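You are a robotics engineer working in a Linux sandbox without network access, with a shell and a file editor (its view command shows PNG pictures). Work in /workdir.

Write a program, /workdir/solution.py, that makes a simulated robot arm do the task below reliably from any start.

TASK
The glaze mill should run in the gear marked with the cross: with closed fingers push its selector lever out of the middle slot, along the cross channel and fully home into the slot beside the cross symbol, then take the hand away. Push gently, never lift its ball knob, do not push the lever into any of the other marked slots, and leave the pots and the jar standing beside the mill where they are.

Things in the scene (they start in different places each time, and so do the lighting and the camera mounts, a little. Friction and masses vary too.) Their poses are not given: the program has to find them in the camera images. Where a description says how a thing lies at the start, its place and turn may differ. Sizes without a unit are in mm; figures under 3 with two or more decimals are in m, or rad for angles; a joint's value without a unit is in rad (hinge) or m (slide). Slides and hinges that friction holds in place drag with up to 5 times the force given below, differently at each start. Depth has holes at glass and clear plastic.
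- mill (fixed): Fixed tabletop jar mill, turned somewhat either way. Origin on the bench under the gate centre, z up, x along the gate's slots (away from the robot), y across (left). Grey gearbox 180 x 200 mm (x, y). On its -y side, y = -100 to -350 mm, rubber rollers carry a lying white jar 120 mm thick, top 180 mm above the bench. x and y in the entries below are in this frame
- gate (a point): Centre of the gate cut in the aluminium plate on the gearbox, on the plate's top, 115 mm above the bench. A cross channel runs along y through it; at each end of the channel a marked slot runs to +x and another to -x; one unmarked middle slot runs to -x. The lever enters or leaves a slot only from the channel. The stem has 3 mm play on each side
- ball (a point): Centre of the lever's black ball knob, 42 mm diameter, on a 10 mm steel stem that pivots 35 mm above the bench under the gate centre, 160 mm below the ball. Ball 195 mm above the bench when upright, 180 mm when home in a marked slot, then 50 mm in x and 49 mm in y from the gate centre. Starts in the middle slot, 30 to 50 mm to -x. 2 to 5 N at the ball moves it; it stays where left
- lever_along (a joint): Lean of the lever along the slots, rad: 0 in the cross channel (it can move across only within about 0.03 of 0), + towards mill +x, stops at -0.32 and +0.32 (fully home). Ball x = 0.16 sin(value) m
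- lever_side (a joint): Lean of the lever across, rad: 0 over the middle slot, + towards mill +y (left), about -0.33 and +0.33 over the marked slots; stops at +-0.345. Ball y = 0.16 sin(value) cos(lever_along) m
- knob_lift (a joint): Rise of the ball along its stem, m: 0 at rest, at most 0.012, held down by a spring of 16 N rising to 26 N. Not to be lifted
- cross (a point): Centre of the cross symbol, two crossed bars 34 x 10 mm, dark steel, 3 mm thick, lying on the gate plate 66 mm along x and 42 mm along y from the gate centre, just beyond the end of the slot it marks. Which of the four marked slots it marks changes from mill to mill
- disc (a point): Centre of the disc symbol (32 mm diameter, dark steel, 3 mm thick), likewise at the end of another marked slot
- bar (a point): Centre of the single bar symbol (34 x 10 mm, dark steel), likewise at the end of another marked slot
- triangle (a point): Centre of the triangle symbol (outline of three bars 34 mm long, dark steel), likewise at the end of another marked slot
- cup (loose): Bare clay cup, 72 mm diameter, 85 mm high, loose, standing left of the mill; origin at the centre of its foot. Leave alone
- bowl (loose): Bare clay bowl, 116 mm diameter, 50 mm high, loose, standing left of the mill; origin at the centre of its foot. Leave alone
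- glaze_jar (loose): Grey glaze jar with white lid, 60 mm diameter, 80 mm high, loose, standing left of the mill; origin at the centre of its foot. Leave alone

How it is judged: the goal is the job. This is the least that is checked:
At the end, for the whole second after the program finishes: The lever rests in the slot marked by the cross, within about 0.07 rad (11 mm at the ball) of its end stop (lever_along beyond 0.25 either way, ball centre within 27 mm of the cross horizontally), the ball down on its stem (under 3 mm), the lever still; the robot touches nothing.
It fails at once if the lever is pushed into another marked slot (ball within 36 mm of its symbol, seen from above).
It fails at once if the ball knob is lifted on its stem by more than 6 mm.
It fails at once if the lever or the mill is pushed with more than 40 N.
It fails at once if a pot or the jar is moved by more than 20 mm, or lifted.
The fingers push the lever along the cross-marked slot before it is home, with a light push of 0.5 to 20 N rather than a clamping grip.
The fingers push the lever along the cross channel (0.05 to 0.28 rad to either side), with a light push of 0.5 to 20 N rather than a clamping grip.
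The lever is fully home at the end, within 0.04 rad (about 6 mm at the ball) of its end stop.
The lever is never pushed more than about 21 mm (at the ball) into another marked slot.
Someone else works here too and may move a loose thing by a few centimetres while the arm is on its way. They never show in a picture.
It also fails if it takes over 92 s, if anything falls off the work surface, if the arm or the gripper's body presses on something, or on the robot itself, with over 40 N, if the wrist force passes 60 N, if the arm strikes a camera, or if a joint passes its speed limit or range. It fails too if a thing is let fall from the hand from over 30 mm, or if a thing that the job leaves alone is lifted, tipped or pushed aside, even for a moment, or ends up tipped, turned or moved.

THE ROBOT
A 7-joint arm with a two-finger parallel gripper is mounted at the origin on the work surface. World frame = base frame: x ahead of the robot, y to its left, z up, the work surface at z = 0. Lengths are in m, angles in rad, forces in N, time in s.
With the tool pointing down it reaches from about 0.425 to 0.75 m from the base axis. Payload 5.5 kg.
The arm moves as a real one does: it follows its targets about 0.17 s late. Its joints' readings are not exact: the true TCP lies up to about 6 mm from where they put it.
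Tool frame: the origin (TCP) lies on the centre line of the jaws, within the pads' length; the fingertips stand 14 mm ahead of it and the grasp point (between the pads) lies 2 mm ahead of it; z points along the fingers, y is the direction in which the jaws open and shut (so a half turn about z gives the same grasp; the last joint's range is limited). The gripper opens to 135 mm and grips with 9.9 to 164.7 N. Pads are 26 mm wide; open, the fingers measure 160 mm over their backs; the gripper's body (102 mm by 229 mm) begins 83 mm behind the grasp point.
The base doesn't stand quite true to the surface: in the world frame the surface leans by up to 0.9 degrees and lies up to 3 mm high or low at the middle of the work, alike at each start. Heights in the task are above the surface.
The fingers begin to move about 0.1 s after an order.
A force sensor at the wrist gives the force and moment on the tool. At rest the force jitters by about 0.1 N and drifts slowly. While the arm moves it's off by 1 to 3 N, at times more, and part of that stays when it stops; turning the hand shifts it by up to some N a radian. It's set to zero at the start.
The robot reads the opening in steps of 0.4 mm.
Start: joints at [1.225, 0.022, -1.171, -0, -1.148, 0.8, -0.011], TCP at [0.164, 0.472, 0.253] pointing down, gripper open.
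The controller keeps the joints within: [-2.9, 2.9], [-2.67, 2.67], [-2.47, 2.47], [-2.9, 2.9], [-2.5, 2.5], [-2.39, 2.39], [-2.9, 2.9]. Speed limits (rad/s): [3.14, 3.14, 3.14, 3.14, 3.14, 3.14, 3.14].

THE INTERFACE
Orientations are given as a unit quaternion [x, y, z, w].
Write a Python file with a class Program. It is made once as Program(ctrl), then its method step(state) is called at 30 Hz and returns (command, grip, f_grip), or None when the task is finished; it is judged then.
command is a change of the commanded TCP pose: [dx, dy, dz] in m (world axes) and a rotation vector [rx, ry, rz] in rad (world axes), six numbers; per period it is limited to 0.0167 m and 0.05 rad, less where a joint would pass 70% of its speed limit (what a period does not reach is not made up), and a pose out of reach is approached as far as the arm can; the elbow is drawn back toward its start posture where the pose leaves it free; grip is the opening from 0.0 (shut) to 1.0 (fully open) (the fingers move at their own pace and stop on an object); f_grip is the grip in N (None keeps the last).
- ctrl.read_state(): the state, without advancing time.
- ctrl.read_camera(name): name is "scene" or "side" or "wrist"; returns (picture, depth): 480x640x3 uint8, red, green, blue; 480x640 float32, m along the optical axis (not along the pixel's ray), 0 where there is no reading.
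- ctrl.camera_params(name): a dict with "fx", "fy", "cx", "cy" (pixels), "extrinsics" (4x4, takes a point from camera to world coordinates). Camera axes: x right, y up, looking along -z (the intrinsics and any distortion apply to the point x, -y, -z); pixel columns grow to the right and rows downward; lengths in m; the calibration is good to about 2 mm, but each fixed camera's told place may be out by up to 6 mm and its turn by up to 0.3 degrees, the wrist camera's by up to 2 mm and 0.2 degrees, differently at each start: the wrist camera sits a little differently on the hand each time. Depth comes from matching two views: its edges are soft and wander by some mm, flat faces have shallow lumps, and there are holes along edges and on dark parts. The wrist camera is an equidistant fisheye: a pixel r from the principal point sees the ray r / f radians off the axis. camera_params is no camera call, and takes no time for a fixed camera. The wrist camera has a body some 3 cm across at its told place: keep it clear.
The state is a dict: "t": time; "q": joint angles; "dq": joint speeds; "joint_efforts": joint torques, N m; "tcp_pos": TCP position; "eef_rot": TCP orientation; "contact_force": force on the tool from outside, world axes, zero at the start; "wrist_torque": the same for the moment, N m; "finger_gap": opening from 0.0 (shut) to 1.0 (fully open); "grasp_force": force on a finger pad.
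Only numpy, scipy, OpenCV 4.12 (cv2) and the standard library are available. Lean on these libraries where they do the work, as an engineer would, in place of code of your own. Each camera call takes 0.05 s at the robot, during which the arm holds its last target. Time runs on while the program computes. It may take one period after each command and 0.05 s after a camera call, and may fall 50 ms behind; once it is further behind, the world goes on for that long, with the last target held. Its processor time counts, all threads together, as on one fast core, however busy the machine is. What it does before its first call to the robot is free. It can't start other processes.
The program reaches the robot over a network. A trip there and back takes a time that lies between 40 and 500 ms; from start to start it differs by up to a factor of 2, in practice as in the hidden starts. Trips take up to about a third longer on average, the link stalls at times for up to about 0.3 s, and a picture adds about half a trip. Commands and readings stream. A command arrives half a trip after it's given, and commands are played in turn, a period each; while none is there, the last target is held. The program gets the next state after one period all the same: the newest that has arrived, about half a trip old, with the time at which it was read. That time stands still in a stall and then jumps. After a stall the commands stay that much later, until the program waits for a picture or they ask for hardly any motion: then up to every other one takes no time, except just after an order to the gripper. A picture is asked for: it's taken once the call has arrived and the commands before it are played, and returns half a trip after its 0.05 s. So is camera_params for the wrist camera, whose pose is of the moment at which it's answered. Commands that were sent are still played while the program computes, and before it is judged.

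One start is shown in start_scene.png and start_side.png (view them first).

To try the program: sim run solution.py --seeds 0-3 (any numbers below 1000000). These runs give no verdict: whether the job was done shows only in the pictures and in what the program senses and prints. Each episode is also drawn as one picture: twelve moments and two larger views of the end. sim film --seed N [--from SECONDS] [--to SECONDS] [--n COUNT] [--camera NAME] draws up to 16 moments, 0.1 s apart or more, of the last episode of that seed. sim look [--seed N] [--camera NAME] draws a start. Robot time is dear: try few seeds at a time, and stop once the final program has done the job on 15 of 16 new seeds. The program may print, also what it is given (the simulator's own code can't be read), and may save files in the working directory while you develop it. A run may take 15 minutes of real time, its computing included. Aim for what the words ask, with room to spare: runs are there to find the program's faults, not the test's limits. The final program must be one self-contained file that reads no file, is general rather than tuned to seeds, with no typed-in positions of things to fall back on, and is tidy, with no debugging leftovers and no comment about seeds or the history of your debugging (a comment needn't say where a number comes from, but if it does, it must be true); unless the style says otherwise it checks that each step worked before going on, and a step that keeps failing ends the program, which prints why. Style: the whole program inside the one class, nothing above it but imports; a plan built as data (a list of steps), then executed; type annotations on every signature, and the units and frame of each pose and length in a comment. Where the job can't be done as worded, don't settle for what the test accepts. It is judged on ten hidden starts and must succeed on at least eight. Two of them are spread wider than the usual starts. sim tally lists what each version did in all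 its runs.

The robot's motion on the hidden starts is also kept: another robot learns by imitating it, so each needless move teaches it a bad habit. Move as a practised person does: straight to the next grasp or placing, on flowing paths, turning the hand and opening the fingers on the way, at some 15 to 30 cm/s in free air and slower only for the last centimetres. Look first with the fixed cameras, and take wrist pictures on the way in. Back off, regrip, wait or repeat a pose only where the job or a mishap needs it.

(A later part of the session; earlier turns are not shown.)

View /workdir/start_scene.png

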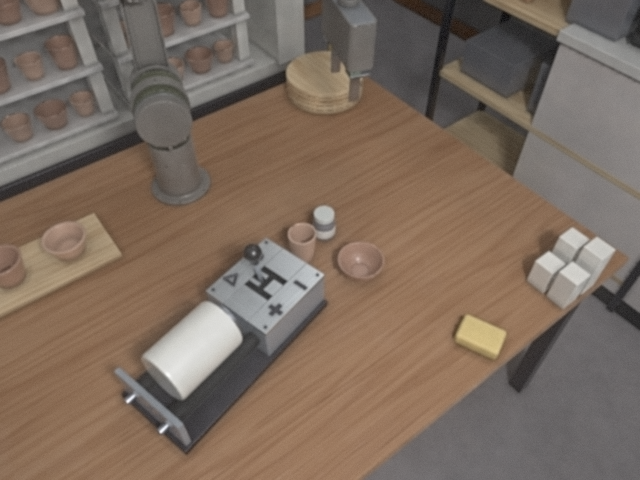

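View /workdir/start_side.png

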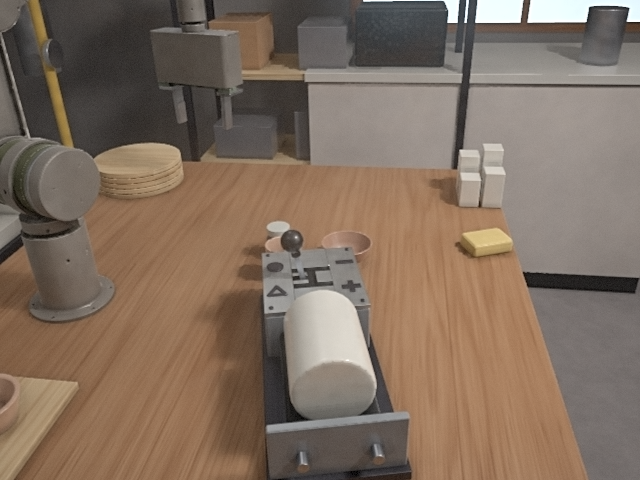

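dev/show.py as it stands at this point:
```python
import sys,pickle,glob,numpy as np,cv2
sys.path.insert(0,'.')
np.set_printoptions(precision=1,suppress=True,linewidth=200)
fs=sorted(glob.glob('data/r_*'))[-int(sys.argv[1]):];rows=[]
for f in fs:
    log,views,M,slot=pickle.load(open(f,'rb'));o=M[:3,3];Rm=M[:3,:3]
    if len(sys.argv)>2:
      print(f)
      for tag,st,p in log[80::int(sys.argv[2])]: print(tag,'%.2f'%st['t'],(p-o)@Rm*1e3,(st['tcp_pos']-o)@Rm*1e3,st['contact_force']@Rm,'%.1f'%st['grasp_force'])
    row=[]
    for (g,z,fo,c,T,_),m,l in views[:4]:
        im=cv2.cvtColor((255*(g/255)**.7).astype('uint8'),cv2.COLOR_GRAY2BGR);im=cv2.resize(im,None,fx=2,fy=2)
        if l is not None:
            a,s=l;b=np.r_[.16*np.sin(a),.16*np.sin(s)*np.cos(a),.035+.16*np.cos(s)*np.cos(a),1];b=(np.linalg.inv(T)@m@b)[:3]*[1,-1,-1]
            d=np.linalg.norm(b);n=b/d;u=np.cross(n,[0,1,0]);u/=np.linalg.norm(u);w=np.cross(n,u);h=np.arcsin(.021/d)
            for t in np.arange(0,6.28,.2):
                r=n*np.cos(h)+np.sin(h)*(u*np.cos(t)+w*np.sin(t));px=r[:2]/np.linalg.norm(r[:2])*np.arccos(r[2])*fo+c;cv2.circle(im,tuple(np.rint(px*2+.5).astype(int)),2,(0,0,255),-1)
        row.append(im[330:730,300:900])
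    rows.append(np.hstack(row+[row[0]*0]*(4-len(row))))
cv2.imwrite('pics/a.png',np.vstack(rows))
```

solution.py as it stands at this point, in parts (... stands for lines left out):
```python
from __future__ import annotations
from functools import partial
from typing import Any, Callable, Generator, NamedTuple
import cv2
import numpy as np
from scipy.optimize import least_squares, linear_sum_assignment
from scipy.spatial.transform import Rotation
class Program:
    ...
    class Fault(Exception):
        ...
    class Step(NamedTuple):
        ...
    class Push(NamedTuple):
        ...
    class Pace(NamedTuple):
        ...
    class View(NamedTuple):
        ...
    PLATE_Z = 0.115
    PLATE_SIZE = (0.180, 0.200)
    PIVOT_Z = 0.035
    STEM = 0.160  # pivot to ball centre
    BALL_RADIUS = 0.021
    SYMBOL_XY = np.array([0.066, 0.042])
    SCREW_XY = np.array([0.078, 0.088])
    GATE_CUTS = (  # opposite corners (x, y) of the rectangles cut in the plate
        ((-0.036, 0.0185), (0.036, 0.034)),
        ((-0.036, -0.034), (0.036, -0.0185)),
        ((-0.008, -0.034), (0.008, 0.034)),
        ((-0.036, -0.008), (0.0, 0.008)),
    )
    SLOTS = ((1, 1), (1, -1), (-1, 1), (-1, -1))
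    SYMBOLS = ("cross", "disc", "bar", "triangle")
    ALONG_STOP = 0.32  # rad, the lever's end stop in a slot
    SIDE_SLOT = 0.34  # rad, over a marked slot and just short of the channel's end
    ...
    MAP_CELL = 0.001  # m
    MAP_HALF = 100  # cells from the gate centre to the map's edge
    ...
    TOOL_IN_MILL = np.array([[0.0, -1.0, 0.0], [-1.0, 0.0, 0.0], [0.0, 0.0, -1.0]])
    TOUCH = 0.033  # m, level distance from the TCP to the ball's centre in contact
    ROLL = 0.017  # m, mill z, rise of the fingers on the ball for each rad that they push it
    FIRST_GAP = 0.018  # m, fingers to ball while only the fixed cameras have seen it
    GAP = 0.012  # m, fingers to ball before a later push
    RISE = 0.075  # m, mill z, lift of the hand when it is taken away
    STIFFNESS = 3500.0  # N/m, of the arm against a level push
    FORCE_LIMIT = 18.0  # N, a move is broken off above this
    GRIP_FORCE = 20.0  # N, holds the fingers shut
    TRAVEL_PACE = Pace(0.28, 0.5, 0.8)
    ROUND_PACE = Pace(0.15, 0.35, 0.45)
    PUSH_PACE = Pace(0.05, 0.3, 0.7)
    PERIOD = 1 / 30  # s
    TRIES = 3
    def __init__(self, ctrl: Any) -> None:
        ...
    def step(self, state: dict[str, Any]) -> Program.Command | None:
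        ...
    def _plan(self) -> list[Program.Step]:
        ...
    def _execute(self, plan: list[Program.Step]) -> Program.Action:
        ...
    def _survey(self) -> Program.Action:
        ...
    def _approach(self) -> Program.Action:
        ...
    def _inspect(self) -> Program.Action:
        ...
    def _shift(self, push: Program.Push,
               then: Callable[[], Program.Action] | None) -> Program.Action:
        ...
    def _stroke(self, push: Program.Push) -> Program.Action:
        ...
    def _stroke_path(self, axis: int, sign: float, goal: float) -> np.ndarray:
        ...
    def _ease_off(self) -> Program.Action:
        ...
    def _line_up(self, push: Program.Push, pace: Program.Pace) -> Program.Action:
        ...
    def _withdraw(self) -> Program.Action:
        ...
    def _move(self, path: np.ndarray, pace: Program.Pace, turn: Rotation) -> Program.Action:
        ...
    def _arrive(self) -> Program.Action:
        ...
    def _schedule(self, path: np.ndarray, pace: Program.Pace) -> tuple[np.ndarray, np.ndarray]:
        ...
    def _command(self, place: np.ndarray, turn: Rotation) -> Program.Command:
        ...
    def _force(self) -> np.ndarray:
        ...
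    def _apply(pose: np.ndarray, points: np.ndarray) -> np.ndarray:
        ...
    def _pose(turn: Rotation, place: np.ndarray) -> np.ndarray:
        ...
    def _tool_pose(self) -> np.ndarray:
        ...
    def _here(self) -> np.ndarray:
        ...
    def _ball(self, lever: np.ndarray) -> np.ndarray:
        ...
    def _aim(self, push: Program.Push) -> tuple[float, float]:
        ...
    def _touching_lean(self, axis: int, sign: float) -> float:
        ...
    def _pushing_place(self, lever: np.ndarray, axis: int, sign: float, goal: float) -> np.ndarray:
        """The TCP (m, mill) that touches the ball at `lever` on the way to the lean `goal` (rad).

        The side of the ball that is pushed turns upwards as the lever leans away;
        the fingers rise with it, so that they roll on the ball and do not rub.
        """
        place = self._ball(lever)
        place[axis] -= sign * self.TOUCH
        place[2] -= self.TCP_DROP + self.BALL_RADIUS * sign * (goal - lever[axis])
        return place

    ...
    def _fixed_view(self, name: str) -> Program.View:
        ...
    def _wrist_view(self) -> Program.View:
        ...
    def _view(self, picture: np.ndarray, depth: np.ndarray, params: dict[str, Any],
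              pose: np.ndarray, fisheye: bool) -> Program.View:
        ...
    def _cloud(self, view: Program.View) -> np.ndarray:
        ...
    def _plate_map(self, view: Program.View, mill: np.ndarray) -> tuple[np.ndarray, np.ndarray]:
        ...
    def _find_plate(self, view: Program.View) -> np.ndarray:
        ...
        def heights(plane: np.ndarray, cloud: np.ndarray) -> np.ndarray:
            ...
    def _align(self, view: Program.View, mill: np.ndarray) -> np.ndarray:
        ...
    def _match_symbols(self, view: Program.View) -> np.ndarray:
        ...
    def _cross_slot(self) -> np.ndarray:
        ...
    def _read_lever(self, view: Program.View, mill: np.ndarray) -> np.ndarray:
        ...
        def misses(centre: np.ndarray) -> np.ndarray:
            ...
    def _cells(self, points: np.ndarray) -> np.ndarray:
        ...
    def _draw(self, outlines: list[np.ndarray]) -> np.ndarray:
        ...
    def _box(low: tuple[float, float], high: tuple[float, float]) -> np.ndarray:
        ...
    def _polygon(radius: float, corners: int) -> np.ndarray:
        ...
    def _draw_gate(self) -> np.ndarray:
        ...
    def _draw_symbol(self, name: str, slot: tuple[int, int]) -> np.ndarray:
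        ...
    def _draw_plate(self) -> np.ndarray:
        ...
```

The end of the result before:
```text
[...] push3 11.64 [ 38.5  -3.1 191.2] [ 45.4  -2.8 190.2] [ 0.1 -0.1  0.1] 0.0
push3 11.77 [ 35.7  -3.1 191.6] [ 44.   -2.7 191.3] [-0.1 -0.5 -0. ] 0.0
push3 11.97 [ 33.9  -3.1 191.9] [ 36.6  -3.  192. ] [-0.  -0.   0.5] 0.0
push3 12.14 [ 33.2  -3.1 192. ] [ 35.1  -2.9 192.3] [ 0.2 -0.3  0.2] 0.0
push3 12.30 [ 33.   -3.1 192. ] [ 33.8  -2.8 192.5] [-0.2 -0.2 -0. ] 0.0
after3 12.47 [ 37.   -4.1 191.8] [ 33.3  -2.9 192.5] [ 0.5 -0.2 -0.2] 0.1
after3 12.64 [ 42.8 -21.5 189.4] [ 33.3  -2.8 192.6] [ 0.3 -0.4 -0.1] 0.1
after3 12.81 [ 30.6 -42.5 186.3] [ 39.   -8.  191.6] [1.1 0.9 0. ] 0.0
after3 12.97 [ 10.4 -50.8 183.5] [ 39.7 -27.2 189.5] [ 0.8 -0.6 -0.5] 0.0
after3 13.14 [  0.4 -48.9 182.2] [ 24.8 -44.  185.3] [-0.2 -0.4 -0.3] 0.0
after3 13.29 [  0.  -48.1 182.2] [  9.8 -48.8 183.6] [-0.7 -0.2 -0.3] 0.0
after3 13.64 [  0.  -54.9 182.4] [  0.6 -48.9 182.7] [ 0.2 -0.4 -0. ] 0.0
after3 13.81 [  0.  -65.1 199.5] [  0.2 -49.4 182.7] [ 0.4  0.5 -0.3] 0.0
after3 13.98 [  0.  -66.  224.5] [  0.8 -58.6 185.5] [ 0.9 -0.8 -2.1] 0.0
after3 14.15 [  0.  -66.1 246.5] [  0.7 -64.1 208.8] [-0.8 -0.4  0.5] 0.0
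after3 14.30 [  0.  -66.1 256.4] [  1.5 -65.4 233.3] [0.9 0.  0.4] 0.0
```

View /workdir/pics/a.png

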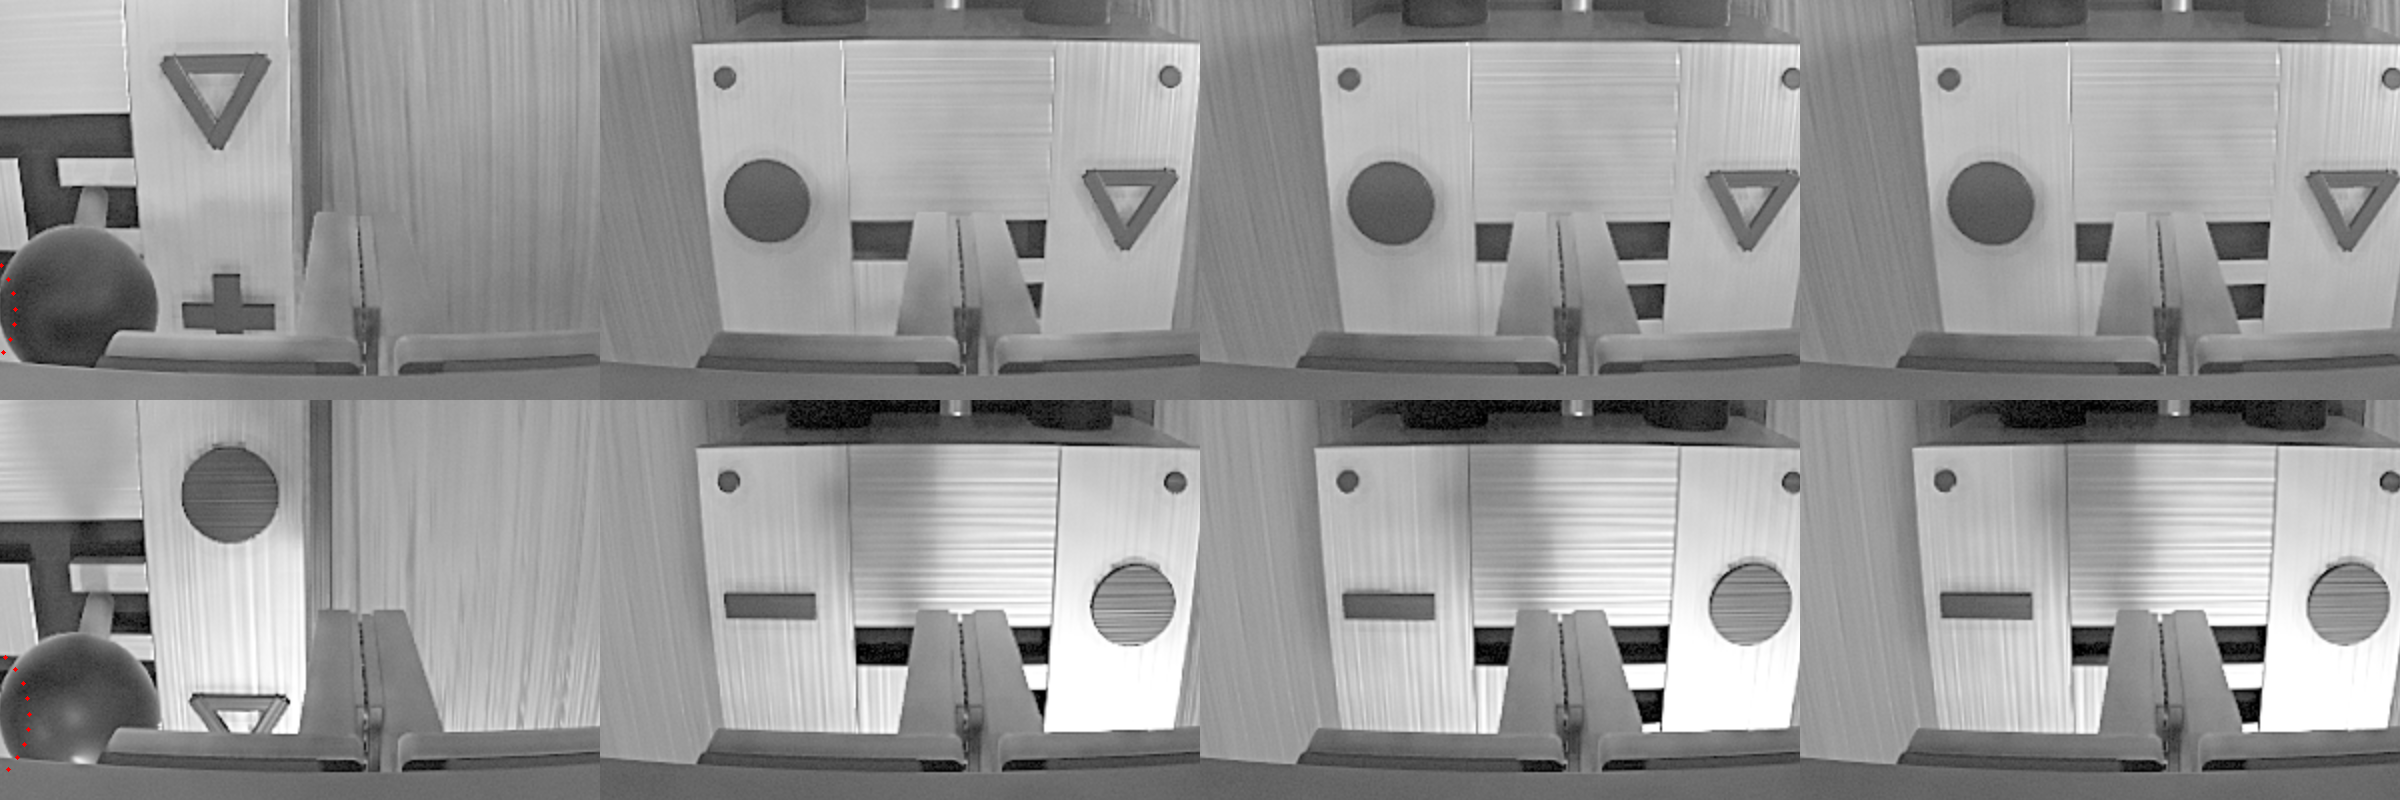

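```bash
cd /workdir; sed -i 's/self.TCP_DROP + self.BALL_RADIUS \* sign/self.ROLL * sign/' solution.py; sed -i 's/\[2\]=l$/[2]=l.copy()/' dev/tail.py
cat > dev/dry.py <<'E'
import sys,numpy as np
sys.path.insert(0,'.');from solution import Program
from scipy.spatial.transform import Rotation as R
np.set_printoptions(precision=3,suppress=True)
class C:
    def __init__(s): s.st=dict(tcp_pos=np.array([.164,.472,.252]),eef_rot=np.array([-.5794,.8151,0,0]),contact_force=np.zeros(3))
    def read_state(s): return s.st
def run(slot,errs):
    c=C();errs=list(errs)
    class P(Program):
        def _survey(s):
            s.mill=s._pose(R.from_euler('z',.4),np.array([.55,0,0]));yield s._command(s.target,s.turn)
        def _wrist_view(s):pass
        def _align(s,v,m):return m
        def _match_symbols(s,v):return 0
        def _cross_slot(s):return np.array(slot,float)
        def _read_lever(s,v,m):
            if not hasattr(s,'x'): s.x=1;return np.array([-.25,0])
            e=errs.pop(0) if errs else (0,0)
            if e is None: raise s.Fault('blind')
            return s.lever+np.array(e)*slot
    p=P(c);V=[];clear=1
    while (r:=p.step(c.st)) is not None:
        V.append(r[0]);c.st=dict(c.st,tcp_pos=p.target.copy(),eef_rot=p.turn.as_quat())
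    V=np.array(V);print(slot,'T %.1f'%(len(V)/30),'vmax',np.linalg.norm(V[:,:3],axis=1).max()*30,'amax',np.linalg.norm(np.diff(V[:,:3],axis=0),axis=1).max()*900,p.lever,p._here())
for s in Program.SLOTS: run(s,[])
run((-1,1),[(-.03,0),(0,0),(0,-.04),None,(0,-.02),(-.04,0),(-.02,0)])
run((1,1),[(0,0),None,None,None])
E
python3 dev/dry.py && cat solution.py dev/tail.py > dev/logged.py && sim run dev/logged.py --seeds 3-4 && python3 dev/show.py 2 6
```

View /workdir/pics/a.png

```text
The lever is home in the slot marked by the cross.
(1, 1) T 11.1 vmax 0.2800002122795113 amax 1.8170831710512056 [0.32 0.34] [-0.001  0.051  0.253]
The lever is home in the slot marked by the cross.
(1, -1) T 11.1 vmax 0.2800002122795113 amax 1.8170831710512072 [ 0.32 -0.34] [-0.001 -0.051  0.253]
The lever is home in the slot marked by the cross.
(-1, 1) T 11.1 vmax 0.2800002122795113 amax 1.8170831710512618 [-0.32  0.34] [0.001 0.051 0.253]
The lever is home in the slot marked by the cross.
(-1, -1) T 11.1 vmax 0.2800002122795113 amax 1.8170831710512072 [-0.32 -0.34] [ 0.001 -0.051  0.253]
Try 1 to push the lever out of the middle slot failed: the lever is 0.030 rad from where it should be.
Try 1 to push the lever along the cross channel failed: the lever is 0.040 rad from where it should be.
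Try 2 to push the lever along the cross channel failed: blind.
Try 1 to push the lever home and take the hand away failed: the lever is 0.040 rad from where it should be.
The lever is home in the slot marked by the cross.
(-1, 1) T 19.3 vmax 0.2800002122795113 amax 1.8170831710513158 [-0.315  0.335] [-0.002  0.05   0.253]
Try 1 to push the lever along the cross channel failed: blind.
Try 2 to push the lever along the cross channel failed: blind.
Try 3 to push the lever along the cross channel failed: blind.
Giving up: could not push the lever along the cross channel.
(1, 1) T 9.4 vmax 0.2800002122795113 amax 1.8170831710512618 [0.   0.34] [-0.063  0.053  0.255]
seed 3: ran (20.12 s, 0.11 s of it while the program computed)
  peaks (forces smoothed over 0.04 s; joint_speed as a share of its limit): {'wrist_N': 12.05, 'joint_speed': 0.31}
  printed:
    t 3.2 lever [-289.9  -10.1] dmill [-0.  0.  0.]
    t 5.5 lever [-8.5 -8.5] dmill [ 0.1  0.3 -0.4]
    t 9.3 lever [   1.4 -320.9] dmill [-1.9 -2.5 -0.9]
    t 12.3 lever [-290.2 -322.8] dmill [0.1 0.3 2.5]
    Try 1 to push the lever home and take the hand away failed: the lever is 0.030 rad from where it should be.
    t 15.3 lever [-298.3 -322.9] dmill [-0.3  0.   2.4]
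    Try 2 to push the lever home and take the hand away failed: the lever is 0.022 rad from where it should be.
    t 18.6 lever [-301.5 -320.6] dmill [0.2 0.7 2.6]
    The lever is home in the slot marked by the cross.
    data/r_1799216056151759726.pkl slot [-1. -1.] mill [566.3  14.8   1.1] yaw 9
seed 4: ran (17.13 s)
  peaks (forces smoothed over 0.04 s; joint_speed as a share of its limit): {'wrist_N': 15.28, 'joint_speed': 0.27}
  printed:
    t 3.1 lever [-248.6  -17. ] dmill [-0.  0. -0.]
    t 5.5 lever [  1.4 -15.6] dmill [-0.1 -0.3 -0.5]
    t 9.5 lever [  9.1 327.3] dmill [-1.6  2.1 -1.3]
    t 12.4 lever [-293.7  328.4] dmill [-0.6 -0.6  1.2]
    Try 1 to push the lever home and take the hand away failed: the lever is 0.026 rad from where it should be.
    t 15.6 lever [-308.   329.2] dmill [-0.4 -0.7  2.2]
    The lever is home in the slot marked by the cross.
    data/r_1799216055544687788.pkl slot [-1.  1.] mill [533.7  60.8  -1.2] yaw -4
seed 3 drawn, picture: /workdir/pics/film_17_3.png
seed 4 drawn, picture: /workdir/pics/film_17_4.png
2 run
data/r_1799216055544687788.pkl
push1 3.34 [-113.    -2.7  195.1] [-113.4   -2.5  195.9] [0.9 0.1 0.6] 0.0
push1 3.54 [-107.5   -2.6  190.7] [-112.9   -2.4  195.9] [0.8 0.4 0.2] 0.0
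push1 3.73 [-98.7  -2.6 186. ] [-110.9   -2.4  193.8] [0.5 0.1 0.6] 0.0
push1 3.94 [-88.9  -2.6 183.6] [-104.2   -2.6  188.8] [-0.1 -0.1 -0.1] 0.0
push1 3.97 [-78.9  -2.6 184. ] [-103.1   -2.6  188.2] [ 0.2 -0.3 -0.3] 0.0
push1 4.34 [-69.4  -2.7 186.8] [-90.3  -2.3 184.4] [ 0.  -0.1 -0.4] 0.0
push1 4.53 [-59.8  -2.7 189.8] [-80.6  -1.8 184.3] [ 0.5  0.4 -0.5] 0.0
push1 4.74 [-49.8  -2.7 192.2] [-72.5  -2.1 185.9] [-3.1  0.8 -1.2] 1.8
push1 4.93 [-39.8  -2.7 193.9] [-64.7  -2.3 188.6] [-5.4  1.2  0.1] 2.7
push1 5.14 [-33.4  -2.7 194.7] [-54.5  -2.4 191.4] [-5.3  1.5  0.3] 2.7
push1 5.35 [-31.5  -2.7 195. ] [-43.7  -2.4 193.8] [-5.6  0.4  1.8] 2.8
push2 5.91 [-32.3  -2.7 195. ] [-31.4  -2.4 195.5] [-5.   0.6  2.5] 2.7
push2 6.11 [-45.1 -12.5 194.2] [-31.3  -2.4 195.5] [-5.   0.6  2.3] 2.7
push2 6.32 [-35.7 -39.8 191.9] [-36.8  -5.7 195.6] [-0.3  0.6  0.5] 0.0
push2 6.50 [-13.2 -52.2 190. ] [-40.8 -24.1 194.2] [ 0.8  0.8 -1.1] 0.0
push2 6.71 [  0.1 -49.2 188.9] [-25.7 -45.2 191.4] [ 1.5 -0.5 -0.2] 0.0
push2 6.91 [  0.2 -39.1 188.6] [ -6.8 -50.7 189.9] [1.4 0.3 0. ] 0.0
push2 7.10 [  0.2 -29.1 189.6] [ -0.2 -47.2 189.2] [ 0.4 -0.5 -0. ] 0.0
push2 7.31 [  0.2 -19.  190.1] [  0.5 -36.  189.7] [ 1.4 -2.4  0.8] 1.0
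push2 7.50 [  0.2  -7.8 190. ] [  0.5 -26.1 190.5] [-0.1 -6.6  2.3] 3.2
push2 7.71 [  0.2   2.5 189.2] [  0.6 -14.9 190.9] [ 1.2 -6.3  3.7] 3.1
push2 7.90 [  0.2  12.1 187.9] [  0.5  -4.6 190.6] [ 0.8 -5.5  3.4] 3.0
push2 8.11 [  0.2  19.  186.5] [  0.5   5.9 189.6] [ 0.1 -6.1  3.3] 2.9
push2 8.30 [  0.2  21.9 185.9] [  0.4  14.2 188.4] [ 0.7 -5.   4. ] 2.8
after2 8.51 [  0.2  21.9 185.8] [  0.2  19.7 187.2] [ 0.9 -5.2  3. ] 2.8
after2 8.71 [  6.3  10.4 185.3] [  0.2  20.7 187.1] [  1.3 -14.3   6.1] 7.0
after2 8.90 [ 33.9  16.  183.1] [  0.6  19.5 187. ] [-0.1 -2.6  4.2] 1.9
after2 9.11 [ 49.6  39.9 180.9] [ 19.   14.9 185.1] [ 0.5 -1.2  1. ] 0.0
after2 9.30 [ 46.8  55.  179.7] [ 41.1  24.4 182.8] [ 1.5 -0.4  0.1] 0.0
push3 9.73 [ 45.1  55.1 179.7] [ 46.8  54.9 180.5] [ 0.3 -0.1 -0.3] 0.0
push3 9.94 [ 40.1  52.4 180.3] [ 46.6  55.6 180.4] [ 0.5 -0.   0. ] 0.0
push3 10.11 [ 30.3  51.4 181.3] [ 44.4  55.1 179.8] [ 0.9 -0.1 -0.6] 0.0
push3 10.32 [ 20.4  51.3 181.9] [ 35.8  53.  181. ] [ 0.4 -0.  -0.5] 0.0
push3 10.51 [  9.5  50.9 182. ] [ 29.2  51.6 182.3] [ 5.5  1.7 -1.9] 2.5
push3 10.73 [ -0.9  50.3 181.4] [ 17.9  51.3 183.2] [5.7 3.1 0.8] 2.6
push3 10.93 [-10.3  49.6 180.3] [  7.4  51.1 183.3] [5.8 5.1 2. ] 2.5
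push3 11.12 [-16.5  49.  179.2] [ -2.   50.5 182.5] [4.7 4.7 2.8] 2.4
push3 11.33 [-18.5  48.8 178.8] [-11.1  49.8 181.3] [4.9 4.1 1.1] 2.4
after3 11.53 [-17.7  48.8 178.8] [-15.4  49.3 180.5] [4.7 4.7 1.5] 2.2
after3 11.73 [ -3.4  48.9 186.4] [-16.6  49.2 180.3] [5.7 4.5 0.8] 2.3
after3 11.93 [ -0.8  48.9 216.1] [-13.3  50.1 181. ] [ 0.  -0.2 -0.7] 0.0
after3 12.13 [ -0.6  48.9 243.2] [ -4.7  51.1 199.9] [ 0.6  0.2 -0.4] 0.0
after3 12.30 [ -0.6  48.9 253.6] [ -1.9  51.4 223.7] [-0.3 -0.2 -0.3] 0.0
push4 12.81 [  1.5  48.9 253.4] [ -0.9  49.2 253.7] [ 0.5 -0.3  0.3] 0.0
push4 13.02 [  6.6  49.  233. ] [ -0.8  48.9 254.1] [0.1 0.3 0.3] 0.0
push4 13.22 [  6.8  49.2 203.8] [  2.7  48.7 249.3] [-0.  -0.3  1.6] 0.0
push4 13.42 [  3.7  49.4 183.9] [  6.8  49.3 223.5] [0.5 1.1 0.3] 0.0
push4 13.62 [ -3.2  49.6 179.5] [  5.   48.7 192.4] [ 0.   1.1 -1.7] 0.0
push4 13.81 [ -8.8  49.7 179.7] [  2.5  48.  181.1] [ 0.7 -0.3 -0.7] 0.0
push4 14.02 [-14.2  49.3 179.1] [ -3.2  48.9 180.5] [0.1 0.  1. ] 0.0
push4 14.22 [-18.   48.9 178.4] [-10.1  49.6 180.2] [ 0.4  0.4 -0.1] 0.0
push4 14.43 [-19.4  48.8 178.1] [-15.3  49.6 179.4] [ 2.8 -0.1  0.5] 1.1
after4 14.61 [-19.3  48.7 178. ] [-17.   49.6 179.2] [ 5.6 -0.1  1. ] 2.5
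after4 14.82 [ -6.3  48.7 181.5] [-18.7  49.3 178.8] [5.1 0.4 1.8] 2.3
after4 15.03 [ -1.8  48.7 210.3] [-16.2  50.  179.1] [ 0.9 -0.7 -0.9] 0.2
after4 15.22 [ -1.5  48.7 238.7] [ -6.7  51.3 194.2] [ 1.   0.  -0.8] 0.0
after4 15.43 [ -1.5  48.7 252.3] [ -3.   51.6 222.4] [0.5 0.3 0.6] 0.0
data/r_1799216056151759726.pkl
 3.09 [-106.6   -1.9  188.7] [-113.4    9.6  190. ] [-1.5 -0.9 -1. ] 0.0
push1 3.56 [-106.3   -1.9  188.4] [-106.7   -1.6  189.1] [-0.4 -0.1 -0.3] 0.0
push1 3.75 [-100.3   -1.7  184.4] [-106.4   -1.6  189.1] [-0.6  0.3 -0.5] 0.0
push1 3.94 [-90.9  -1.6 181.5] [-104.    -2.   187.2] [-0.5  0.4 -0.1] 0.0
push1 4.16 [-81.   -1.5 182.6] [-95.5  -3.4 183.3] [ 0.2 -0.3 -0.6] 0.0
push1 4.35 [-71.7  -1.6 186.1] [-86.4  -2.5 182.4] [-0.7 -0.5 -0.9] 0.0
push1 4.56 [-61.6  -1.6 189.2] [-77.9  -1.5 184.7] [-6.4 -0.6 -1.1] 2.9
push1 4.75 [-50.7  -1.6 191.7] [-69.6  -1.2 187.8] [-8.  -1.3  2.7] 4.0
push1 4.96 [-40.7  -1.6 193.6] [-58.3  -1.2 191.1] [-9.  -1.1  6.4] 4.5
push1 5.16 [-33.7  -1.6 194.6] [-47.6  -1.3 193.6] [-8.4 -1.4  8. ] 4.3
push1 5.33 [-30.9  -1.6 195. ] [-39.6  -1.4 195.1] [-7.6 -1.1  8.6] 4.1
push2 5.77 [-31.   -1.6 195. ] [-32.1  -1.4 196.1] [-7.2 -1.   8.6] 3.8
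push2 5.97 [-43.7   2.8 194.6] [-31.9  -1.4 196.1] [-7.  -1.   8.3] 3.8
push2 6.17 [-41.   30.7 192.5] [-34.8  -0.6 196.1] [-1.4 -3.2  0.6] 0.6
push2 6.37 [-19.   47.3 190.6] [-42.1  17.8 194.2] [-1.5  0.5 -0.6] 0.0
push2 6.57 [ -2.6  46.8 189.4] [-30.5  40.2 192. ] [-0.8  1.1 -0.4] 0.0
push2 6.77 [ -1.4  36.8 189.1] [ -9.9  47.6 190.6] [ 0.8  1.1 -0.3] 0.0
push2 6.97 [ -1.4  26.8 189.7] [ -2.   44.5 189.6] [ 0.1  0.8 -0.7] 0.0
push2 7.17 [ -1.4  16.9 190.1] [ -1.1  33.7 189.9] [-0.4 -0.2 -0.7] 0.0
push2 7.32 [ -1.4   5.8 189.9] [ -1.2  25.9 190.5] [-0.6  6.5  1.4] 3.1
push2 7.57 [ -1.4  -4.6 189. ] [ -1.1  14.  191. ] [0.  6.1 3.1] 3.1
push2 7.76 [ -1.4 -14.  187.6] [ -1.    4.8 190.8] [-0.8  6.2  4.3] 2.9
push2 7.95 [ -1.4 -20.  186.3] [ -0.9  -5.1 189.9] [-0.5  5.9  5.2] 2.9
push2 8.16 [ -1.4 -22.  185.9] [ -1.2 -14.1 188.5] [-0.1  5.1  4.5] 2.7
after2 8.36 [ -1.4 -21.1 185.8] [ -1.3 -19.3 187.5] [0.5 4.8 5. ] 2.6
after2 8.55 [  9.1  -9.1 185. ] [ -1.5 -20.7 187.2] [0.4 5.1 4.1] 2.6
after2 8.77 [ 36.2 -19.2 182.8] [  2.4 -16.6 186.4] [-1.8  0.4 -0.7] 0.0
after2 8.96 [ 48.6 -43.8 180.8] [ 23.9 -15.  184.5] [ 0.5  0.  -0.6] 0.0
after2 9.16 [ 44.4 -55.1 179.9] [ 43.9 -29.5 182.1] [ 0.8  0.2 -0.4] 0.0
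push3 9.65 [ 43.3 -54.8 180. ] [ 45.4 -55.  180.7] [-0.2 -0.2 -0.6] 0.0
push3 9.85 [ 37.3 -51.2 180.9] [ 44.4 -54.9 179.6] [-0.4 -0.  -0.8] 0.0
push3 10.03 [ 27.4 -50.4 181.9] [ 39.8 -53.8 180.3] [-0.1  0.5 -1. ] 0.0
push3 10.25 [ 17.4 -50.2 182.3] [ 31.5 -51.9 182. ] [ 1.  -1.1 -0.7] 0.6
push3 10.45 [  6.3 -49.8 182.2] [ 24.5 -50.2 183.3] [ 5.7 -4.2  0.1] 3.3
push3 10.64 [ -4.2 -49.2 181.4] [ 15.6 -49.3 184. ] [ 7.1 -8.1 -0.7] 3.7
push3 10.85 [-13.1 -48.5 180.3] [  4.3 -48.6 183.5] [ 6.9 -6.4  1.5] 3.3
push3 11.04 [-18.  -48.  179.4] [ -5.3 -47.9 182.6] [ 5.6 -6.4  2.2] 3.2
push3 11.24 [-19.2 -47.9 179.1] [-12.4 -47.3 181.6] [ 5.1 -5.8  1.8] 3.0
after3 11.43 [-17.  -47.9 179.1] [-15.1 -47.  181.2] [ 5.5 -5.8  1.6] 3.0
after3 11.65 [ -2.9 -48.  191.5] [-16.1 -47.  181. ] [ 5.2 -6.1  2.1] 2.9
after3 11.85 [ -1.3 -48.  221.4] [-11.  -48.1 184.2] [-0.   0.1 -2.4] 0.0
after3 12.04 [ -1.2 -48.  246.6] [ -4.6 -49.5 206.2] [-0.2 -0.1 -1. ] 0.0
after3 12.24 [ -1.2 -48.  254.1] [ -2.9 -49.4 234.1] [-0.3 -0.2  0.4] 0.0
push4 12.65 [  2.4 -48.  252.6] [ -1.5 -48.1 254.1] [-0.1 -0.1 -0.8] 0.0
push4 12.84 [  7.2 -48.1 228.7] [  0.1 -47.9 254.1] [-0.8  0.2  0.2] 0.0
push4 13.05 [  7.  -48.4 200.1] [  4.5 -47.7 244.2] [-0.1 -0.   0.6] 0.0
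push4 13.22 [  3.4 -48.6 182.3] [  7.2 -48.1 218.5] [-1.  -0.3 -0.1] 0.0
push4 13.44 [ -3.7 -48.8 180. ] [  4.8 -47.7 188.4] [-0.1  0.1 -1.4] 0.0
push4 13.65 [ -9.6 -48.9 180. ] [  2.4 -47.  180.9] [ 1.  -0.1 -0.6] 0.0
push4 13.85 [-15.  -48.4 179.2] [ -5.  -46.7 180.8] [-0.3 -0.7 -0.7] 0.0
push4 14.03 [-18.4 -48.1 178.6] [-10.8 -47.4 180.4] [-0.8  0.3 -0.3] 0.0
push4 14.24 [-19.5 -47.9 178.3] [-15.  -47.6 179.8] [ 3.9  0.3 -0.9] 2.0
after4 14.45 [-18.6 -47.9 178.3] [-16.9 -47.5 179.5] [ 6.   0.1 -0.4] 3.1
after4 14.65 [ -4.3 -47.9 185.9] [-17.3 -47.5 179.4] [ 5.7  0.1 -0.1] 3.1
after4 14.83 [ -1.7 -47.9 215.6] [-13.7 -48.4 180.4] [-1.  -0.9 -1.6] 0.0
after4 14.93 [ -1.5 -47.9 242.7] [ -9.  -49.6 187.3] [-0.5 -0.4 -1.2] 0.0
after4 15.25 [ -1.5 -47.9 253. ] [ -2.8 -49.3 218.9] [-0.4  0.  -0.1] 0.0
push5 15.82 [  0.6 -47.9 252.9] [ -1.3 -47.2 253.1] [-0.  -0.3 -0.3] 0.0
push5 16.02 [  5.9 -48.  232.6] [ -1.  -47.2 253.7] [-0.7 -0.5 -0.6] 0.0
push5 16.24 [  6.  -48.3 203.5] [  2.6 -46.9 247.6] [-0.7 -0.1  2. ] 0.0
push5 16.44 [  3.  -48.5 183.9] [  6.2 -47.3 219.1] [-0.4  0.1 -0.5] 0.0
push5 16.64 [ -3.8 -48.7 179.7] [  4.1 -47.  190.2] [-0.8  0.1 -0.7] 0.0
push5 16.84 [ -9.3 -48.8 179.9] [  2.  -46.5 180.9] [ 0.6  0.2 -1.1] 0.0
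push5 17.03 [-14.6 -48.5 179.3] [ -4.5 -46.4 180.6] [-0.   0.1  0. ] 0.0
push5 17.24 [-18.2 -48.1 178.6] [-11.3 -48.1 180.3] [-0.1 -0.3 -0.8] 0.0
push5 17.44 [-19.6 -48.  178.3] [-15.6 -48.3 179.7] [ 2.2  0.4 -0.3] 1.3
after5 17.64 [-19.4 -47.9 178.3] [-17.3 -48.3 179.5] [ 6.1  0.2 -0.3] 3.1
after5 17.83 [ -6.4 -47.9 181.8] [-17.8 -48.2 179.3] [6.2 0.2 0. ] 3.1
after5 18.04 [ -1.9 -47.9 210.6] [-14.9 -49.  179.9] [ 0.6  0.2 -1.7] 0.4
after5 18.23 [ -1.7 -47.9 239. ] [ -6.8 -50.8 195. ] [ 0.9 -0.2 -0.6] 0.0
after5 18.43 [ -1.7 -47.9 252.5] [ -3.8 -51.  224.3] [-0.4  0.2  0.5] 0.0
```

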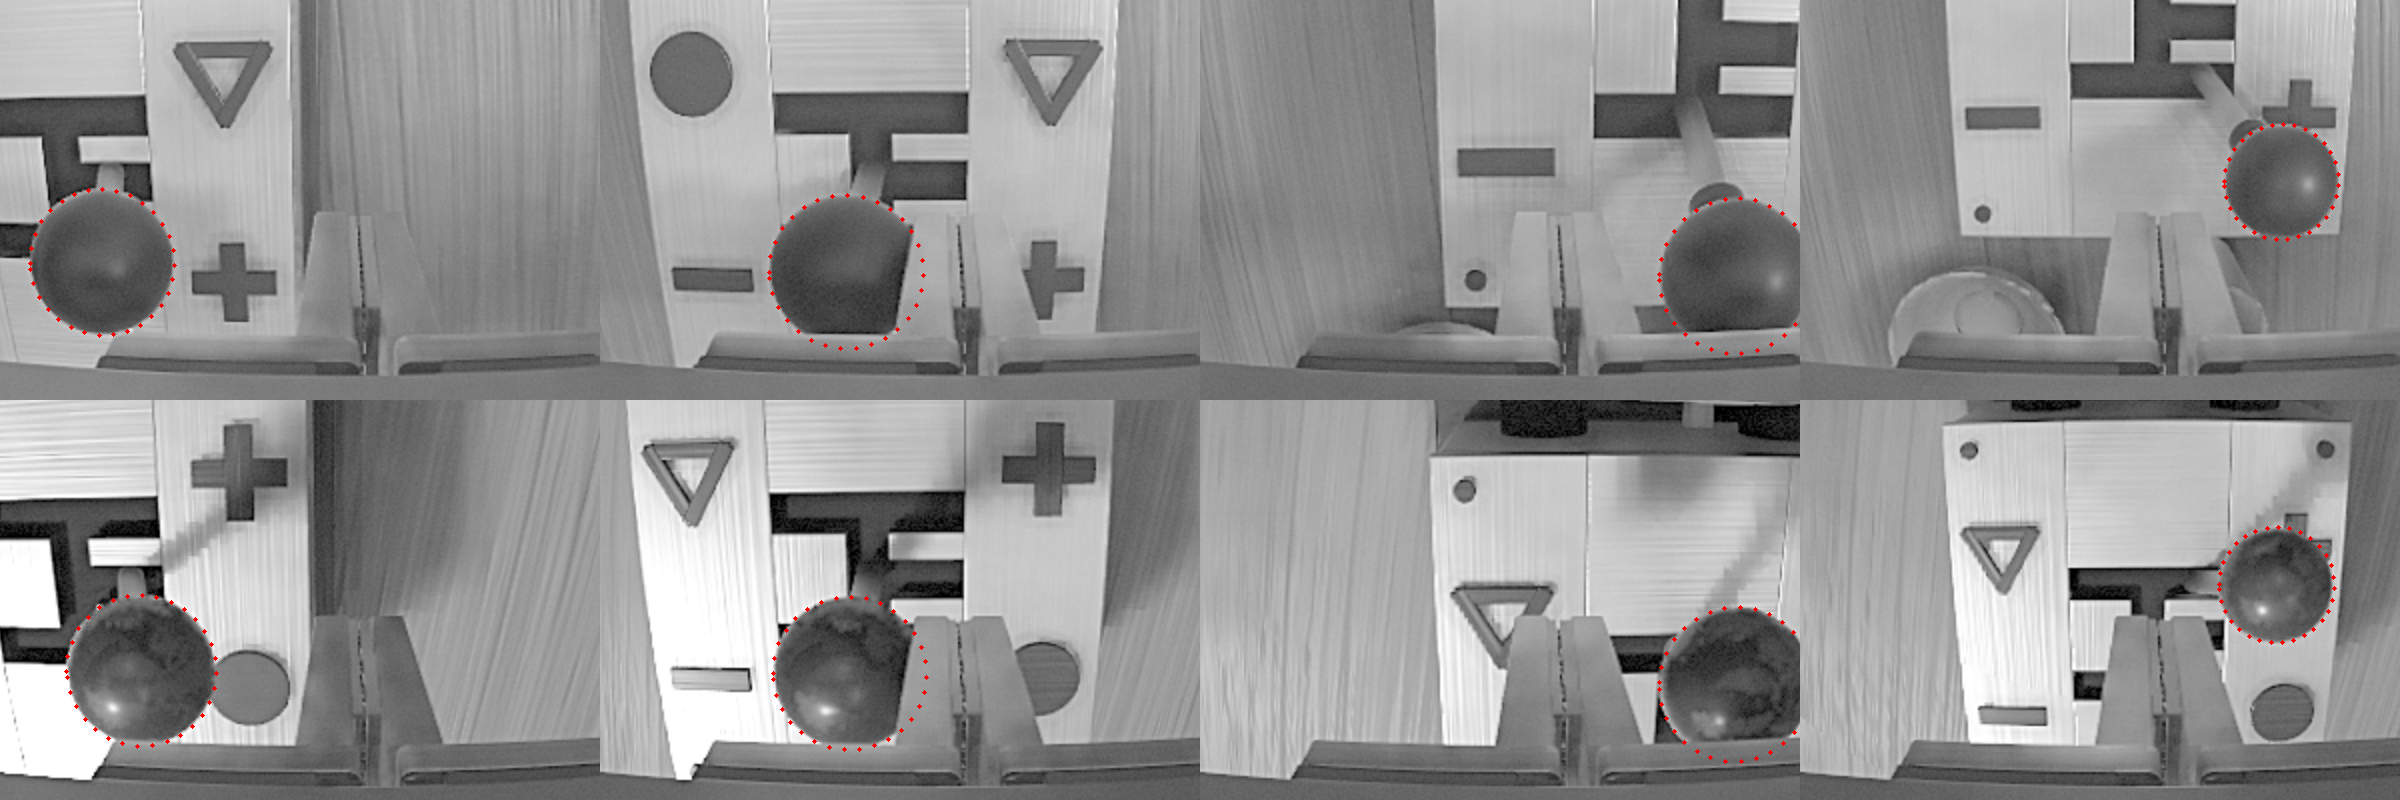

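```bash
cd /workdir; cat > dev/v6.py <<'E'
import sys,pickle,glob,numpy as np,cv2
sys.path.insert(0,'.');import solution;from solution import Program
from scipy.optimize import least_squares
np.set_printoptions(precision=1,suppress=True,linewidth=200)
class C:
    def read_state(s):return dict(tcp_pos=np.zeros(3),eef_rot=[0,0,0,1])
fits=[]
def ls(*a,**k):
    r=least_squares(*a,**k);fits.append(r);return r
solution.least_squares=ls
rows=[]
for f in sorted(glob.glob('data/r_*'))[-int(sys.argv[1]):]:
    log,views,M,slot=pickle.load(open(f,'rb'));p=Program(C());p.mill=M;st=[s for t,s,_ in log if t=='push1'][0];row=[]
    from scipy.spatial.transform import Rotation as R
    p.camera_in_tool=np.linalg.inv(p._pose(R.from_quat(st['eef_rot']),st['tcp_pos']))@views[0][0][4];print(f,slot)
    p.evidence=p._match_symbols(p.View(*views[0][0]))
    for v,m,l in views[:4]:
        v=p.View(*v);l=p._read_lever(v,m);P=p._apply(np.linalg.inv(m),p._cloud(v))*1e3
        o=[]
        for Q in (P[(abs(P[:,0])<80)&(abs(P[:,1])<90)&(abs(P[:,2]-115)<3)],P[(abs(P[:,2])<6)&(np.hypot(P[:,0],P[:,1])<400)]):
            o.append(np.linalg.lstsq(np.c_[Q[:,:2]/1e3,np.ones(len(Q))],Q[:,2],rcond=None)[0])
        print(l*1e3,fits[-1].x*1e3,'r %.1f'%(np.linalg.norm(fits[-1].x)*1e3),'plate',o[0],'bench',o[1])
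        d,s=p._plate_map(v,m);row.append(cv2.resize((np.dstack([s*.4,d,p._draw_plate()*.8])*255).astype('uint8'),None,fx=2.4,fy=2.4))
    rows.append(np.hstack(row))
    i=[t for t,_,_ in log].index('after2')
    if len(sys.argv)>2:
      for t,s,c in log[i-2:i+14]:print((c-M[:3,3])@M[:3,:3]*1e3,(s['tcp_pos']-M[:3,3])@M[:3,:3]*1e3,s['contact_force']@M[:3,:3],s['finger_gap']*135)
cv2.imwrite('pics/b.png',np.vstack(rows))
E
python3 dev/v6.py 2 1
```

View /workdir/pics/b.png

```text
data/r_1799216055544687788.pkl [-1.  1.]
[-248.6  -17. ] [-39.3  -2.6 154.7] r 159.6 plate [  8.5   5.3 115.3] bench [12.6  3.9  0.2]
[  1.2 -15.8] [  0.2  -2.5 160. ] r 160.0 plate [  8.8   5.1 115.3] bench [12.3  3.1  0.2]
[  9.1 327.3] [  1.5  51.4 151.5] r 160.0 plate [  9.2   3.8 115.1] bench [12.1  3.9  0.1]
[-293.7  328.4] [-46.2  49.3 144.6] r 159.7 plate [  7.9   3.3 115.1] bench [10.9  3.6  0.1]
[  0.2  22.1 185.8] [  0.3  17.6 187.7] [ 0.5 -5.4  3.3] 0.35757620597809997
[  0.2  22.1 185.8] [  0.3  18.4 187.5] [ 0.6 -5.   3.3] 0.35757620597809997
[  0.2  22.1 185.8] [  0.3  19.1 187.4] [ 0.8 -5.3  3.3] 0.35757620597809997
[  0.2  21.9 185.8] [  0.2  19.7 187.2] [ 0.9 -5.2  3. ] 0.35757620597809997
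[  0.2  21.2 185.8] [  0.2  20.1 187.1] [ 1.  -7.   3.6] 0.35757620597809997
[  0.3  19.9 185.8] [  0.2  20.3 187.1] [ 1.3 -9.4  4.4] 0.35757620597809997
[  0.4  18.  185.8] [  0.2  20.5 187.1] [  1.6 -12.7   5.2] 0.35757620597809997
[  1.1  15.4 185.8] [  0.2  20.6 187.1] [  1.5 -13.3   5.5] 0.35757620597809997
[  2.9  12.6 185.6] [  0.2  20.6 187.1] [  1.6 -13.9   5.7] 0.35757620597809997
[  6.3  10.4 185.3] [  0.2  20.7 187.1] [  1.3 -14.3   6.1] 0.35757620597809997
[ 10.7   9.2 185. ] [  0.2  20.7 187.1] [  1.3 -14.3   6. ] 0.35757620597809997
[ 15.5   9.  184.6] [  0.2  20.6 187.1] [  1.4 -14.1   5.9] 0.35757620597809997
[ 20.5   9.7 184.2] [  0.2  20.7 187. ] [  1.5 -14.2   6. ] 0.35757620597809997
[ 25.2  11.2 183.8] [  0.2  20.6 187. ] [  0.7 -11.6   6. ] 0.35757620597809997
[ 29.7  13.3 183.5] [  0.4  20.2 187.1] [ 0.4 -6.6  5.6] 0.35757620597809997
[ 33.9  16.  183.1] [  0.6  19.5 187. ] [-0.1 -2.6  4.2] 0.35757620597809997
data/r_1799216056151759726.pkl [-1. -1.]
[-289.9  -10.1] [-45.7  -1.5 153.1] r 159.8 plate [  5.4   5.4 115.3] bench [9.8 4.2 0.2]
[-8.4 -8.4] [ -1.3  -1.3 159.9] r 159.9 plate [  6.1   5.  115.3] bench [10.2  3.3  0.2]
[   1.4 -320.9] [  0.2 -50.4 151.6] r 159.8 plate [  7.3   3.9 115.3] bench [10.2  2.9  0.1]
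[-290.2 -322.8] [-45.6 -48.5 144.9] r 159.4 plate [  6.3   6.2 115.2] bench [9.4 2.8 0. ]
[ -1.4 -22.1 185.8] [ -1.2 -16.3 188.1] [-0.   5.3  4.5] 0.35757620597809997
[ -1.4 -22.1 185.8] [ -1.3 -17.2 187.9] [-0.3  5.5  5.1] 0.35757620597809997
[ -1.4 -22.1 185.8] [ -1.3 -18.  187.8] [0.2 5.2 5.1] 0.35757620597809997
[ -1.4 -21.8 185.8] [ -1.3 -18.8 187.6] [0.5 4.7 4.7] 0.35757620597809997
[ -1.4 -21.1 185.8] [ -1.3 -19.3 187.5] [0.5 4.8 5. ] 0.35757620597809997
[ -1.3 -19.9 185.8] [ -1.3 -19.5 187.5] [0.5 4.9 4.5] 0.35757620597809997
[ -1.2 -18.  185.8] [ -1.4 -20.1 187.3] [0.5 4.5 4.8] 0.35757620597809997
[ -0.5 -15.4 185.8] [ -1.5 -20.5 187.2] [0.4 4.9 4.7] 0.35757620597809997
[  1.4 -12.5 185.6] [ -1.5 -20.7 187.2] [0.3 4.9 4.4] 0.35757620597809997
[  4.7 -10.3 185.3] [ -1.5 -20.7 187.2] [0.5 4.9 4.4] 0.35757620597809997
[  9.1  -9.1 185. ] [ -1.5 -20.7 187.2] [0.4 5.1 4.1] 0.35757620597809997
[ 14.   -9.  184.6] [ -1.5 -20.8 187.2] [0.5 5.4 4.2] 0.35757620597809997
[ 18.9  -9.7 184.3] [ -1.5 -20.8 187.2] [0.4 5.4 3.8] 0.35757620597809997
[ 23.6 -11.2 183.9] [ -1.4 -20.5 187.2] [0.  3.8 4.2] 0.35757620597809997
[ 28.1 -13.3 183.5] [ -1.1 -19.5 187.1] [-0.6  2.5  3.1] 0.35757620597809997
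[ 32.3 -16.  183.2] [  0.1 -18.1 186.8] [-2.9  1.3  0.1] 0.35757620597809997
```

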